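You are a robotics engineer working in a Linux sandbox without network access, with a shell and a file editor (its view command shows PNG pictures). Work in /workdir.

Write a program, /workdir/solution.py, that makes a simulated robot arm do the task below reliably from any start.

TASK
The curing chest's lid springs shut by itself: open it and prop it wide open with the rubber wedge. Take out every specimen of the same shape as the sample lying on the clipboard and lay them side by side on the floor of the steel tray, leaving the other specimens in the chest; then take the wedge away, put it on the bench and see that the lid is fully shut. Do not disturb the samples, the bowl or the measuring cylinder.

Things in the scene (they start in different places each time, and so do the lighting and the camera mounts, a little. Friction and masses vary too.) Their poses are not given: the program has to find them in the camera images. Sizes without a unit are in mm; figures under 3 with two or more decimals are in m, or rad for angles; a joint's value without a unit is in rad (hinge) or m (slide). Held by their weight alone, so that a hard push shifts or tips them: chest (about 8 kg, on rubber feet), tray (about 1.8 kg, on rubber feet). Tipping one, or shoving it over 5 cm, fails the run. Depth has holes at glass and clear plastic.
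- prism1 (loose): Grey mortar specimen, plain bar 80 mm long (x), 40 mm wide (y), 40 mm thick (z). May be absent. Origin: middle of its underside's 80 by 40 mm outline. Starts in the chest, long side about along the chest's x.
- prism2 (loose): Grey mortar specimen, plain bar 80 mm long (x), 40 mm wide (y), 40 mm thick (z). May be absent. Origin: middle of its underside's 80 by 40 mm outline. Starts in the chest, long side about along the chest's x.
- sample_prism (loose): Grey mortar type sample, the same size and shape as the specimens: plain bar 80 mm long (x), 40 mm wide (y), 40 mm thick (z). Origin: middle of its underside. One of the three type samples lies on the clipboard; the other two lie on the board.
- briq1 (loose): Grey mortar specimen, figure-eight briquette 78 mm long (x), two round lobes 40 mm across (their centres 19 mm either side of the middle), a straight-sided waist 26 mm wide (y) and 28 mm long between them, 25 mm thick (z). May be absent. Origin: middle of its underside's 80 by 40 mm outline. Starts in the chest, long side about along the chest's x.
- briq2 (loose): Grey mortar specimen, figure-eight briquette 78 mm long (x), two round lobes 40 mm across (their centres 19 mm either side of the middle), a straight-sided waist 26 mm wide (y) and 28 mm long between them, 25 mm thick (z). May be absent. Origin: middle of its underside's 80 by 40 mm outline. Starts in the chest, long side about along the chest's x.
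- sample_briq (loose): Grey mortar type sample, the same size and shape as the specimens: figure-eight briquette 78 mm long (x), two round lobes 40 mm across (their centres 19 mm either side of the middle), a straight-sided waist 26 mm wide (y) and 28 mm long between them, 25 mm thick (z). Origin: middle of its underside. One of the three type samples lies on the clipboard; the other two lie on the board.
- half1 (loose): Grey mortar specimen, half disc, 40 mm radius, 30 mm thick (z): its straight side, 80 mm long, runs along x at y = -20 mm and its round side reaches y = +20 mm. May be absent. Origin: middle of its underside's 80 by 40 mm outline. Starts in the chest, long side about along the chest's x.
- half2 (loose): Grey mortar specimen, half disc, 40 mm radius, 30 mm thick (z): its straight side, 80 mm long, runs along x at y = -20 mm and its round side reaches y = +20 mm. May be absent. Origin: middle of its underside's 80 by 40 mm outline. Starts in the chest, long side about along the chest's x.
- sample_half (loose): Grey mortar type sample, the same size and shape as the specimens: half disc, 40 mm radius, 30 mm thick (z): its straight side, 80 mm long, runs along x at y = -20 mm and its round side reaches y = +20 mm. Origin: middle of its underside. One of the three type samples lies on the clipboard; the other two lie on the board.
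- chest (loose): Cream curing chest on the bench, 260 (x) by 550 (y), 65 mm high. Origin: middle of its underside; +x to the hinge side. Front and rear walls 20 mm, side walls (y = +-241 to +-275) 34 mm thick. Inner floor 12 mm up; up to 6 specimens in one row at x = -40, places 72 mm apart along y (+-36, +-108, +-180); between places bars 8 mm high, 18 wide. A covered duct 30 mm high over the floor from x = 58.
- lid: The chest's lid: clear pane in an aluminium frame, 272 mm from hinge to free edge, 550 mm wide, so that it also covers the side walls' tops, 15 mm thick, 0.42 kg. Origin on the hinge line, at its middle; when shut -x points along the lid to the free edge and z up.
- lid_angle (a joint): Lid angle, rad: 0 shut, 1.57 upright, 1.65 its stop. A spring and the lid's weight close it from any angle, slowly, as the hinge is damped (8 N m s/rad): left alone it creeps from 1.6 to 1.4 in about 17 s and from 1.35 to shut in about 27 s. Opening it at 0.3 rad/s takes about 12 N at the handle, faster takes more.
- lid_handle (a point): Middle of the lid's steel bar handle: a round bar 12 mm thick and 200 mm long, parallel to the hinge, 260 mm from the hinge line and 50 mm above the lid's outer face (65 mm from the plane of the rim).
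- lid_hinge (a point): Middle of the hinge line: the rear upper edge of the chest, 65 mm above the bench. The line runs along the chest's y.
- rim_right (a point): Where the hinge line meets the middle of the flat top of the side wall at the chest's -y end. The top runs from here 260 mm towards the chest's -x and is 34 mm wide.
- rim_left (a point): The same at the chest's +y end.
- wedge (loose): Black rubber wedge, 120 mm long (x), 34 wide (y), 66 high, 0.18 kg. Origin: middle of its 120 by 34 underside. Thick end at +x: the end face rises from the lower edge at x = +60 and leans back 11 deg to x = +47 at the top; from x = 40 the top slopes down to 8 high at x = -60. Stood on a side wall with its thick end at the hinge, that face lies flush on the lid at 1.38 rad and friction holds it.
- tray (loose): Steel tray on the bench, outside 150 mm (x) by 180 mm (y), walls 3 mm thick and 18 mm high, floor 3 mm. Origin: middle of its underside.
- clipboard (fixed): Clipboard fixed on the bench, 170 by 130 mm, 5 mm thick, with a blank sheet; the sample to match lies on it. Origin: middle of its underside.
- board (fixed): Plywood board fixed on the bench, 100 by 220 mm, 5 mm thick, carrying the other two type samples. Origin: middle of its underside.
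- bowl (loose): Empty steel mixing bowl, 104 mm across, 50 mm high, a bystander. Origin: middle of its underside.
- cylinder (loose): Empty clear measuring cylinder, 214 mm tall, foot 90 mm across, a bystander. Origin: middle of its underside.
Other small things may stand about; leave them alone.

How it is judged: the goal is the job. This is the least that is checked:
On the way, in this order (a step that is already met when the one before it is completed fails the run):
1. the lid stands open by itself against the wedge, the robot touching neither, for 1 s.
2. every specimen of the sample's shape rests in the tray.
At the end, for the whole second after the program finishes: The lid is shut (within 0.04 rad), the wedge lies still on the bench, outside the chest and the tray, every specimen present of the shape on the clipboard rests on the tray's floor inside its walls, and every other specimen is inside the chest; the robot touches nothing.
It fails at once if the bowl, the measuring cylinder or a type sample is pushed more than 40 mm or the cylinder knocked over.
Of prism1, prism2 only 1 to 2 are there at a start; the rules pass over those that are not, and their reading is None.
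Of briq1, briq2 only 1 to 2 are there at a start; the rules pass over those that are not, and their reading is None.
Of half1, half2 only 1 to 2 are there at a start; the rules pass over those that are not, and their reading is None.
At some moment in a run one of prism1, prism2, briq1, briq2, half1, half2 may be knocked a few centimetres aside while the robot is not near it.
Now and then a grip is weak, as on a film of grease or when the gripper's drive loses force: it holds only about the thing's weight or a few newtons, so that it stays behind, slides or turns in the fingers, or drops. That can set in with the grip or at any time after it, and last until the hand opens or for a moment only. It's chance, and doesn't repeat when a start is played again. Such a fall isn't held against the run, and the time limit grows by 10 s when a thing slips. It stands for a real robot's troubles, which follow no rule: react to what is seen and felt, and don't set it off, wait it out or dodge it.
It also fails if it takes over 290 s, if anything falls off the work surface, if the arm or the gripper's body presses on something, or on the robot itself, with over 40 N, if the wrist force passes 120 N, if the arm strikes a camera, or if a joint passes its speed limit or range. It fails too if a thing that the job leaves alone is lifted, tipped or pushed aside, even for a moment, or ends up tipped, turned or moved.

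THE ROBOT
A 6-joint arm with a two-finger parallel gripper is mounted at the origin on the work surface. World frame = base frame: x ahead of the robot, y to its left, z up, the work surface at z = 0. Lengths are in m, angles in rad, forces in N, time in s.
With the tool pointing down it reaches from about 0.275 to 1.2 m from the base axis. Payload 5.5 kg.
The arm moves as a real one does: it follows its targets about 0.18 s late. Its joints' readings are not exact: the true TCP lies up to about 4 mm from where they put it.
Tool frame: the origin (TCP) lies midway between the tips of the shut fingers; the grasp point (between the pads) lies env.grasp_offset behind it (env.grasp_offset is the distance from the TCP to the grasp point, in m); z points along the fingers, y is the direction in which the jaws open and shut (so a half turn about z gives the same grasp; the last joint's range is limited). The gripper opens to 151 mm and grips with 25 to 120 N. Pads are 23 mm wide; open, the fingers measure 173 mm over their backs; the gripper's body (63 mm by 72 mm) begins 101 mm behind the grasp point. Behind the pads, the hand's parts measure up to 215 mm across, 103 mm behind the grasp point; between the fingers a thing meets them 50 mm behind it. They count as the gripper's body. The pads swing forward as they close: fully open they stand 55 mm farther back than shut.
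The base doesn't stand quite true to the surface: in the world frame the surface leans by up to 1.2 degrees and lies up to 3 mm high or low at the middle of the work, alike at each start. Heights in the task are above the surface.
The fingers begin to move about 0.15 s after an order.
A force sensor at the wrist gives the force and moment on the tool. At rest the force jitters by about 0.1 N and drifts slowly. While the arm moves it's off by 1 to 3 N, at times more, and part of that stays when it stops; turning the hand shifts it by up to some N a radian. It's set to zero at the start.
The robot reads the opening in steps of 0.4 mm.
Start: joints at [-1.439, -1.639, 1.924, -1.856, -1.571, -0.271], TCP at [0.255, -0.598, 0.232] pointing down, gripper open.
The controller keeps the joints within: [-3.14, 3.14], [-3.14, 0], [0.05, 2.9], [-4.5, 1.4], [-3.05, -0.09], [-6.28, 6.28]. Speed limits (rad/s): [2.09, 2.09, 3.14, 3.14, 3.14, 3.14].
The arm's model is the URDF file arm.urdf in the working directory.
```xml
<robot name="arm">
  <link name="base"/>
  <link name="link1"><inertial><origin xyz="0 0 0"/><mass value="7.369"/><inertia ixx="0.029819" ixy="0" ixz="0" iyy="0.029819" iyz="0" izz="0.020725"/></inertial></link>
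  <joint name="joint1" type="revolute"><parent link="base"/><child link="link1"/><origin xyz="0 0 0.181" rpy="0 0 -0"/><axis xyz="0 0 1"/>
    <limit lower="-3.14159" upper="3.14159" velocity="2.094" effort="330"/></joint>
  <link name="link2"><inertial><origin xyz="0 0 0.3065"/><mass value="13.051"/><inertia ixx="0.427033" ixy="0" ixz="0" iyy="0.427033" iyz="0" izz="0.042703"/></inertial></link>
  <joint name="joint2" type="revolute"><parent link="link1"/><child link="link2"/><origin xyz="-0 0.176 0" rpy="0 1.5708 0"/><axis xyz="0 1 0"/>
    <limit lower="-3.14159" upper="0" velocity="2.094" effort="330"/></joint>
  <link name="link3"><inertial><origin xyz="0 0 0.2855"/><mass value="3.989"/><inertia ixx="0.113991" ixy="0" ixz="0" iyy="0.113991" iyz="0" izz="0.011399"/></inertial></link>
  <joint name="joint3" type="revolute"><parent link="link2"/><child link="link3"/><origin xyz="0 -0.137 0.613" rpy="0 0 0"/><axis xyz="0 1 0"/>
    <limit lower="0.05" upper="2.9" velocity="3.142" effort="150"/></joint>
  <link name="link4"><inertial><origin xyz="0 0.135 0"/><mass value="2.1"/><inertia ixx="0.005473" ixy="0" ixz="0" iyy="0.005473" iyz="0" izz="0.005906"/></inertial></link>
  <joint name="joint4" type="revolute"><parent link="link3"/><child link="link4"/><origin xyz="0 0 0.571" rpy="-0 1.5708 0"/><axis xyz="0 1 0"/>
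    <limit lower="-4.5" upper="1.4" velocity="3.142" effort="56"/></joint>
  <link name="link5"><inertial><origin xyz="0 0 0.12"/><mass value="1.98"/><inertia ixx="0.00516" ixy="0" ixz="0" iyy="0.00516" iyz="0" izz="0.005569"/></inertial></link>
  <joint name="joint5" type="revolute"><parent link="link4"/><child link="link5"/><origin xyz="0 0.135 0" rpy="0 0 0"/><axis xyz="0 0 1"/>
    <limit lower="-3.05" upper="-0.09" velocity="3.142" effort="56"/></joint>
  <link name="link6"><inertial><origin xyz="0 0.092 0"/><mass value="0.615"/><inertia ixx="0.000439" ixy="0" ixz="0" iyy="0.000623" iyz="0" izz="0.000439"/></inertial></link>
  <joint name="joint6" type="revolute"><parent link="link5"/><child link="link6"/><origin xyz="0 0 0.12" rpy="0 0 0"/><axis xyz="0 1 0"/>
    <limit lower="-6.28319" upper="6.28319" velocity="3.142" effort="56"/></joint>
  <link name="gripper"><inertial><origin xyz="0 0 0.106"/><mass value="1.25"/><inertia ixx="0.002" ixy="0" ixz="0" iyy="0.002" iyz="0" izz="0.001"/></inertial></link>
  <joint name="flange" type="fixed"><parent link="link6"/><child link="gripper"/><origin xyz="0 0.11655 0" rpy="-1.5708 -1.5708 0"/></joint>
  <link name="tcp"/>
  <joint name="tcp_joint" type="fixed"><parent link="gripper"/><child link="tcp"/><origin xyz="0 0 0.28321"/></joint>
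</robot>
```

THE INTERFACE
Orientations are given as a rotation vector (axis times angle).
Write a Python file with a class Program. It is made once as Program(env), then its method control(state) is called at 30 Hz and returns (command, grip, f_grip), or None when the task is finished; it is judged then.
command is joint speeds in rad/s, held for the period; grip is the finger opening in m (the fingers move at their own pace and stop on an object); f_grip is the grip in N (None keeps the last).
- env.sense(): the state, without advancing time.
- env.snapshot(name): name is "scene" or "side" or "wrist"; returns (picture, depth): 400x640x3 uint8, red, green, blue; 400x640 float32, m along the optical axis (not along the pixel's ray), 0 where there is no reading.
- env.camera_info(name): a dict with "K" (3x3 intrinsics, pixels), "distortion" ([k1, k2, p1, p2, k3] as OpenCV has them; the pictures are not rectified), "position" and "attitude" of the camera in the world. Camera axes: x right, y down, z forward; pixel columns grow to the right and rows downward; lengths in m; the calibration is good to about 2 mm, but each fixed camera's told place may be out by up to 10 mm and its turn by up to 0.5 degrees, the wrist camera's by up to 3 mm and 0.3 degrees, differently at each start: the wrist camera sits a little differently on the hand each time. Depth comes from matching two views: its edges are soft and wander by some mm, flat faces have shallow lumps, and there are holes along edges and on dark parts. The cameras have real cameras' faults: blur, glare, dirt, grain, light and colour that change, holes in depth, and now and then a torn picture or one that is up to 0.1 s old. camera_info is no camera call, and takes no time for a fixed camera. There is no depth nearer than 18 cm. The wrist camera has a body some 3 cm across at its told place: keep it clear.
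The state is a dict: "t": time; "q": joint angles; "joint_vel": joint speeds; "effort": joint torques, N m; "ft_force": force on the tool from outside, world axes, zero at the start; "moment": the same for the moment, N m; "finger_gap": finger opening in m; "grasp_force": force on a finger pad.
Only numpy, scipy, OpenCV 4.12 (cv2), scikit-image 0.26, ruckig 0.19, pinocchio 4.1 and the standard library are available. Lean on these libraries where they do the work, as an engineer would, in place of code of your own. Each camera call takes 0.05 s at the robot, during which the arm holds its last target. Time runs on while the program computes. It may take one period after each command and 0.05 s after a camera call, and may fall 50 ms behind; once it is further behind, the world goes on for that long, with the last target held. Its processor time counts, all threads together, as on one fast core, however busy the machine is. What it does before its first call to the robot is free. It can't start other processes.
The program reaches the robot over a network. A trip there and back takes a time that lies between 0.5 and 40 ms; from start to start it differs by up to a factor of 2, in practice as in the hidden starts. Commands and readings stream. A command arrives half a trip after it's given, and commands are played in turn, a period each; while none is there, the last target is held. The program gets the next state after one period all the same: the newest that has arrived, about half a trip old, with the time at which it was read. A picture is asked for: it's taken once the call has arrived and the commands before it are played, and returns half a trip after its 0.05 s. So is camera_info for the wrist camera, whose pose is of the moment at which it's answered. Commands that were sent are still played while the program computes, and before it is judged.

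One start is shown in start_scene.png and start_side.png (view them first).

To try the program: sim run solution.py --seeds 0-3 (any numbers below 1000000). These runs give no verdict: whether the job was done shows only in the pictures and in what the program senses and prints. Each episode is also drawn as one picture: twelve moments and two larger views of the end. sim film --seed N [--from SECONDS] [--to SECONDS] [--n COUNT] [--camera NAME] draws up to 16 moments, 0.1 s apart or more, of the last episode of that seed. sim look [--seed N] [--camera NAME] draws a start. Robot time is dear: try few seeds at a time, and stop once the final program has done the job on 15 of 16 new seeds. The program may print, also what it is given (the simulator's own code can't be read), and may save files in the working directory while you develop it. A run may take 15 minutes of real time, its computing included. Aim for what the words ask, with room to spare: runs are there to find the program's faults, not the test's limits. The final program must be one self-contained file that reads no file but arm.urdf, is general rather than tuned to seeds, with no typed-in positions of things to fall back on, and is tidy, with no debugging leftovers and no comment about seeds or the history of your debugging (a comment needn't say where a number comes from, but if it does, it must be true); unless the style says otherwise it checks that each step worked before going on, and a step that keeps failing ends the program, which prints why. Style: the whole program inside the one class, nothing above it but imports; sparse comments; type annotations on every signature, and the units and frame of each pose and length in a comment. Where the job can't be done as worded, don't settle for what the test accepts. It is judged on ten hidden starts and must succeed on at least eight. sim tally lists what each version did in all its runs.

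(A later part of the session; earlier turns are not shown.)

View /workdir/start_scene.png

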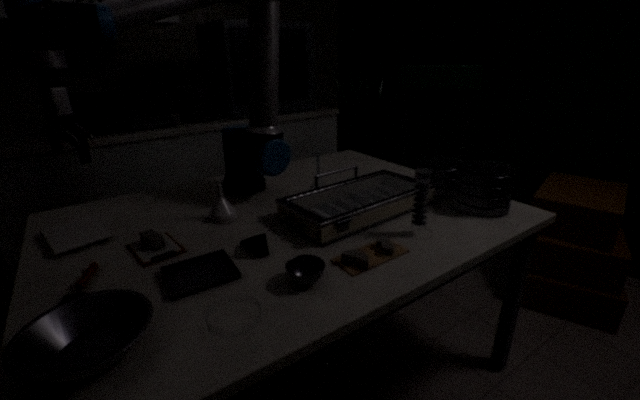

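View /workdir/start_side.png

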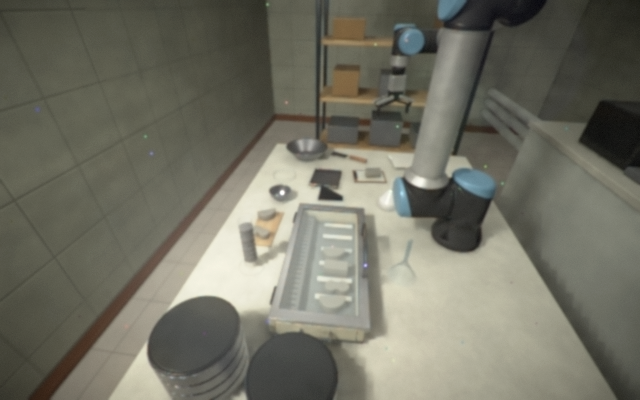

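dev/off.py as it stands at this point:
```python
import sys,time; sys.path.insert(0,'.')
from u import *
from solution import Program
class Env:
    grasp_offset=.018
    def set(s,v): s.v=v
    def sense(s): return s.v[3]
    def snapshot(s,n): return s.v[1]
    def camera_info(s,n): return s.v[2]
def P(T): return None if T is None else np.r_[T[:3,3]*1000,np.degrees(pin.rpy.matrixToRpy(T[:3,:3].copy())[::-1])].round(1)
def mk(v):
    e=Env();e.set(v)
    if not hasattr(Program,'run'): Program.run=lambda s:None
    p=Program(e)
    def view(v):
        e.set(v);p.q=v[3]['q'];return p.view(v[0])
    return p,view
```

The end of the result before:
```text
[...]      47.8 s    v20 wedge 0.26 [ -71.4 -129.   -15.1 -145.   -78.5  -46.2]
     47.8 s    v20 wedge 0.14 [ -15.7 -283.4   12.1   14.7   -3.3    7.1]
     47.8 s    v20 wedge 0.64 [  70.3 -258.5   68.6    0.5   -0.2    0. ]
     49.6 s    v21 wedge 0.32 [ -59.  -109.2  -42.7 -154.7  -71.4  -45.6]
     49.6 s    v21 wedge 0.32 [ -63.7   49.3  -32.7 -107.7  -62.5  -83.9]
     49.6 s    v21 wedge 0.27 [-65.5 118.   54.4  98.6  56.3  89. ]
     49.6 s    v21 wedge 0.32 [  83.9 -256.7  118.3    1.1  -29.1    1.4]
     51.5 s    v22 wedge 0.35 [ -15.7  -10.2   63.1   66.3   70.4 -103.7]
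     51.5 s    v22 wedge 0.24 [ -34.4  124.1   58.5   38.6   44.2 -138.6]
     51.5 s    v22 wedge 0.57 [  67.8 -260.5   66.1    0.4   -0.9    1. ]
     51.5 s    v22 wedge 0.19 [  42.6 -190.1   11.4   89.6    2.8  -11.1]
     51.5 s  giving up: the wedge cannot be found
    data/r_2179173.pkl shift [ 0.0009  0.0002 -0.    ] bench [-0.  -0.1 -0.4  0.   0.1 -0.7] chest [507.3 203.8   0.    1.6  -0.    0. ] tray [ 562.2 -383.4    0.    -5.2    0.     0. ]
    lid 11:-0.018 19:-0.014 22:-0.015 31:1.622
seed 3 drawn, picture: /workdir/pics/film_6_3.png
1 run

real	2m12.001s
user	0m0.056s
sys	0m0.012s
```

```bash
cd /workdir; cat >> dev/off.py <<'E'
def load(f):
    V,L=pickle.load(open(f,'rb'));p,view=mk(V[0])
    def vw(i):
        for k,x in V[i][4].items(): setattr(p,k,x)
        return view(V[i])
    return V,L,p,vw
E
cat > dev/show.py <<'E'
from off import *
V,L,p,vw=load(sys.argv[1]);a=[];b=[]
for i in map(int,sys.argv[2:]):
    a.append(V[i][1][0][...,::-1])
    z=vw(i).points[...,2] if V[i][2] else .32-V[i][1][1]
    c=cv2.applyColorMap(np.clip(np.nan_to_num(z+.01)/.12*255,0,255).astype(np.uint8),cv2.COLORMAP_TURBO);c[np.isnan(z)|(V[i][1][1]==0)]=0;b.append(c)
cv2.imwrite('o.png',np.vstack([np.hstack(a),np.hstack(b)]))
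E
python3 dev/show.py data/r_2179173.pkl 14 15 22
cat > dev/f.py <<'E'
from off import *
V,L=pickle.load(open(sys.argv[1],'rb'))
for st,q,g in L[::int(sys.argv[4])]:
    if float(sys.argv[2])<st['t']<float(sys.argv[3]): print('%.2f'%st['t'],fk(st['q'])[:3,3],st['ft_force'].round(1),'%.4f %.1f'%(st['finger_gap'],st['grasp_force']))
E
python3 dev/f.py data/r_2179173.pkl 14.5 41 7
```

View /workdir/o.png

View /workdir/pics/film_6_3.png

```text
14.68 [0.3842 0.0311 0.0826] [-0.4 -1.  -0.2] 0.0000 0.0
14.91 [0.3842 0.0311 0.0807] [-0.3 -0.9 -0.1] 0.0000 0.0
15.14 [0.3842 0.0311 0.0789] [-0.2 -0.8 -0.1] -0.0000 0.0
15.38 [0.3842 0.0311 0.0771] [-0.9 -0.6  1.4] 0.0000 0.7
15.61 [0.3842 0.031  0.0752] [-1.9 -0.5  2.2] 0.0000 1.2
15.84 [0.3842 0.031  0.0734] [-2.6 -0.5  3.2] 0.0000 1.7
16.07 [0.3841 0.031  0.0733] [-1.5 -0.5  1.2] 0.0000 0.8
16.31 [0.3841 0.031  0.0737] [-1.1 -0.5  1.3] 0.0000 0.8
16.54 [0.3839 0.0313 0.0892] [-0.3 -1.2 -1.6] 0.0000 0.0
16.77 [0.3851 0.0315 0.1356] [ 0.3 -1.   1. ] 0.0000 0.0
17.01 [0.386  0.0293 0.1522] [-0.8  0.5  0.4] 0.0104 0.0
17.24 [ 0.4048 -0.0054  0.1578] [-1.  -0.1 -1.3] 0.0476 0.0
17.48 [ 0.4412 -0.0735  0.166 ] [ 0.5 -2.  -0.3] 0.0848 0.0
17.71 [ 0.4632 -0.1171  0.1703] [ 1.2 -1.7  0.7] 0.1224 0.0
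17.94 [ 0.4746 -0.1304  0.1717] [-1.6  0.2  0. ] 0.1507 0.0
18.18 [ 0.5098 -0.1571  0.1751] [ 1.5 -2.4 -0.1] 0.1507 0.0
18.41 [ 0.5294 -0.1718  0.1763] [ 0.1 -1.2  0. ] 0.1507 0.0
18.64 [ 0.5318 -0.1735  0.1764] [-0.1 -0.9 -0.2] 0.1507 0.0
19.19 [ 0.5319 -0.1735  0.1802] [-0.3 -1.  -1.5] 0.1436 0.0
19.43 [ 0.5323 -0.1736  0.1971] [-0.4 -1.1  0.6] 0.1083 0.0
19.66 [ 0.5305 -0.1722  0.2001] [ 0.2 -1.1  0. ] 0.0658 0.0
19.89 [ 0.5223 -0.1661  0.2003] [ 0.1 -1.2  0.1] 0.0498 0.0
20.12 [ 0.5069 -0.1546  0.2003] [ 0.2 -1.1 -0.9] 0.0498 0.0
20.36 [ 0.489  -0.1413  0.2002] [-0.3  0.  -0.4] 0.0498 0.0
20.59 [ 0.475  -0.1308  0.2001] [ 0.1  0.2 -0.2] 0.0498 0.0
20.82 [ 0.4685 -0.1261  0.2   ] [-0.1 -0.1 -0.4] 0.0498 0.0
21.06 [ 0.4664 -0.1215  0.1999] [ 0.2 -1.5 -0.5] 0.0498 0.0
21.29 [ 0.4559 -0.081   0.1995] [ 0.4 -2.  -0.1] 0.0498 0.0
21.52 [0.4325 0.012  0.1987] [ 0.  -0.9 -0. ] 0.0498 0.0
21.76 [0.404  0.1174 0.1973] [0.8 1.7 0.1] 0.0498 0.0
21.99 [0.384  0.1836 0.1964] [-0.6  2.2 -1. ] 0.0498 0.0
22.23 [0.3787 0.2006 0.1943] [-0.   0.   0.8] 0.0498 0.0
22.52 [0.3777 0.2021 0.1754] [ 0.4 -0.5 -0.2] 0.0498 0.0
22.76 [0.3781 0.2021 0.1672] [0.6 0.4 0.8] 0.0498 0.0
22.99 [0.3781 0.2018 0.1391] [ 0.5 -0.4 -0.3] 0.0498 0.0
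23.23 [0.3777 0.2014 0.1112] [ 0.6 -0.  -0.9] 0.0498 0.0
23.46 [0.3776 0.2013 0.1039] [ 0.3 -0.1 -0.4] 0.0398 0.0
23.69 [0.3746 0.2012 0.1015] [-27.2  -1.6   7.5] 0.0089 51.4
23.93 [0.3747 0.2012 0.1015] [-26.5  -1.1   6.7] 0.0089 51.2
24.16 [0.375  0.2013 0.1042] [-19.1  -0.9   0.5] 0.0089 50.3
24.39 [0.3769 0.2014 0.113 ] [-14.1  -0.3  -5.9] 0.0086 50.0
24.62 [0.381  0.2016 0.1274] [-16.5  -1.5  -6.8] 0.0086 50.1
24.86 [0.3868 0.202  0.1435] [-20.7  -2.4  -4.9] 0.0086 50.1
25.09 [0.3937 0.2023 0.1595] [-24.3  -3.8  -2. ] 0.0086 50.1
25.32 [0.4017 0.2027 0.1754] [-26.3  -4.7   1.2] 0.0086 50.0
25.56 [0.4107 0.203  0.1908] [-26.7  -5.3   2.9] 0.0086 50.1
25.79 [0.4208 0.2034 0.2058] [-26.2  -5.5   4.7] 0.0086 49.9
26.02 [0.4318 0.2038 0.2201] [-23.5  -5.2   4.6] 0.0086 49.8
26.26 [0.4439 0.2043 0.2338] [-23.6  -5.4   6.6] 0.0086 49.8
26.49 [0.4568 0.2047 0.2466] [-22.9  -5.6   7.3] 0.0086 49.9
26.73 [0.4706 0.2051 0.2585] [-21.7  -5.9   7.6] 0.0086 49.8
26.96 [0.4851 0.2056 0.2695] [-20.   -5.5   7.6] 0.0086 49.8
27.19 [0.5004 0.2061 0.2795] [-19.8  -5.5   9. ] 0.0086 49.9
27.43 [0.5163 0.2065 0.2885] [-18.   -5.2   8.7] 0.0082 49.8
27.66 [0.5328 0.207  0.2964] [-16.8  -5.8   9.1] 0.0082 49.8
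27.89 [0.5499 0.2075 0.3032] [-15.4  -5.1  11. ] 0.0082 50.4
28.12 [0.5673 0.208  0.3088] [-14.2  -5.5   9.5] 0.0082 49.8
28.36 [0.5851 0.2084 0.3132] [-14.1  -4.8   9.6] 0.0082 49.9
28.59 [0.6031 0.2089 0.3164] [-12.7  -4.7   8.7] 0.0082 50.0
28.82 [0.6214 0.2094 0.3184] [-12.3  -4.6   8.6] 0.0082 50.0
29.06 [0.6397 0.2098 0.3191] [-11.2  -4.9   8.5] 0.0082 50.1
29.29 [0.6581 0.2103 0.3186] [-10.8  -4.9   9.2] 0.0078 50.1
29.52 [0.6764 0.2107 0.3169] [-10.5  -4.8  11.9] 0.0078 51.1
29.76 [0.6937 0.2111 0.314 ] [-8.2 -4.3  6.7] 0.0078 50.3
29.99 [0.7068 0.2114 0.311 ] [-6.  -4.1  5.4] 0.0078 50.3
30.23 [0.7137 0.2115 0.3092] [-2.8 -3.8  2.8] 0.0078 50.2
30.46 [0.7149 0.2115 0.3088] [ 0.2  0.1 -0.5] 0.0126 0.0
30.69 [0.7152 0.2119 0.3089] [ 0.1 -0.1 -0.1] 0.0450 0.0
30.93 [0.7149 0.2119 0.3125] [ 0.3 -0.3 -1.7] 0.0450 0.0
31.16 [0.7155 0.2124 0.3497] [ 0.1 -0.3  1.1] 0.0450 0.0
31.45 [0.7155 0.2125 0.3771] [ 0.6 -0.   0.3] 0.0458 0.0
31.68 [0.7107 0.2037 0.3783] [ 1.1  1.6 -0.1] 0.0580 0.0
31.92 [0.691  0.1653 0.3781] [ 1.8  1.6 -1.6] 0.0580 0.0
32.15 [0.6534 0.0918 0.3774] [0.4 0.4 0.2] 0.0580 0.0
32.38 [ 0.6045 -0.0019  0.3759] [-1.  -1.6 -0.4] 0.0580 0.0
32.62 [ 0.5567 -0.0918  0.3735] [-0.1 -2.8 -0.5] 0.0580 0.0
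32.85 [ 0.5218 -0.1566  0.3717] [-1.5 -1.3  0.1] 0.0580 0.0
33.08 [ 0.5055 -0.1866  0.3709] [-0.7 -1.5  0.3] 0.0580 0.0
33.32 [ 0.5023 -0.1927  0.3684] [-0.2 -1.6  1.9] 0.0580 0.0
33.55 [ 0.5024 -0.1945  0.3302] [ 0.5 -1.8  3.6] 0.0580 0.0
33.78 [ 0.5031 -0.197   0.2351] [ 0.6 -0.3  0.8] 0.0580 0.0
34.02 [ 0.5026 -0.1979  0.1334] [ 0.4 -2.1 -1.1] 0.0580 0.0
34.25 [ 0.5012 -0.1968  0.0841] [ 0.  -0.7 -1.6] 0.0580 0.0
34.48 [ 0.5016 -0.1968  0.0756] [-0.1 -0.6  0.3] 0.0580 0.0
34.72 [ 0.5052 -0.197   0.0667] [-0.1 -0.8  0.2] 0.0580 0.0
34.95 [ 0.5127 -0.1971  0.049 ] [ 0.1 -0.5  0.3] 0.0580 0.0
35.18 [ 0.5211 -0.1971  0.029 ] [-0.3 -1.  -0.3] 0.0580 0.0
35.42 [ 0.5266 -0.197   0.0157] [-0.2 -0.7 -0.2] 0.0580 0.0
35.65 [ 0.5282 -0.197   0.0119] [-0.1 -0.9 -0.1] 0.0573 0.0
35.88 [ 0.5287 -0.1973  0.0118] [-4.2  1.9  9.5] 0.0324 59.7
36.17 [ 0.5286 -0.1972  0.012 ] [ 0.4 -1.2 -1.8] 0.0324 60.4
36.41 [ 0.5282 -0.1966  0.0327] [-0.2 -1.2 -4.2] 0.0324 60.4
36.71 [ 0.529  -0.1967  0.0844] [-0.1 -0.7 -0.6] 0.0324 60.4
36.94 [ 0.5297 -0.1903  0.0907] [ 0.1 -3.1 -1.8] 0.0324 60.4
37.17 [ 0.5391 -0.1413  0.0904] [ 0.3 -1.6 -2.2] 0.0324 60.4
37.41 [ 0.5506 -0.0762  0.0895] [ 1.3  1.6 -1.7] 0.0324 60.4
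37.70 [ 0.5563 -0.0531  0.0887] [-1.2 -0.8 -1.8] 0.0324 60.4
37.93 [ 0.5817 -0.0516  0.0825] [ 1.3 -0.3 -2.6] 0.0324 60.4
38.17 [ 0.5948 -0.0509  0.0786] [ 0.1 -1.  -2.4] 0.0324 60.4
38.40 [ 0.5964 -0.0508  0.0782] [-0.3 -1.  -2.3] 0.0324 60.4
38.63 [ 0.5987 -0.0507  0.0782] [-0.2 -1.1 -1.9] 0.0324 60.4
38.87 [ 0.6014 -0.0506  0.0782] [-0.3 -1.  -2.1] 0.0324 60.4
39.10 [ 0.6033 -0.0505  0.0776] [-13.8  -1.4   4.3] 0.0324 61.6
39.33 [ 0.6027 -0.0505  0.0776] [-1.7 -1.2 -2.5] 0.0324 60.5
39.57 [ 0.602  -0.0505  0.0778] [ 0.  -0.8 -1.8] 0.0324 60.5
39.80 [ 0.6008 -0.0506  0.0778] [-0.1 -1.  -1.8] 0.0324 60.5
40.03 [ 0.6007 -0.0506  0.0772] [-0.2 -1.  -1.4] 0.0324 60.5
40.27 [ 0.6013 -0.0508  0.0757] [-5.5  1.  11.1] 0.0324 62.0
40.50 [ 0.601  -0.0507  0.076 ] [ 0.8 -1.1  0.1] 0.0324 60.7
40.73 [ 0.6008 -0.0507  0.076 ] [-0.  -1.1 -1.3] 0.0331 37.0
40.97 [ 0.6008 -0.0506  0.076 ] [-0.1 -0.9  0. ] 0.0580 0.0
```

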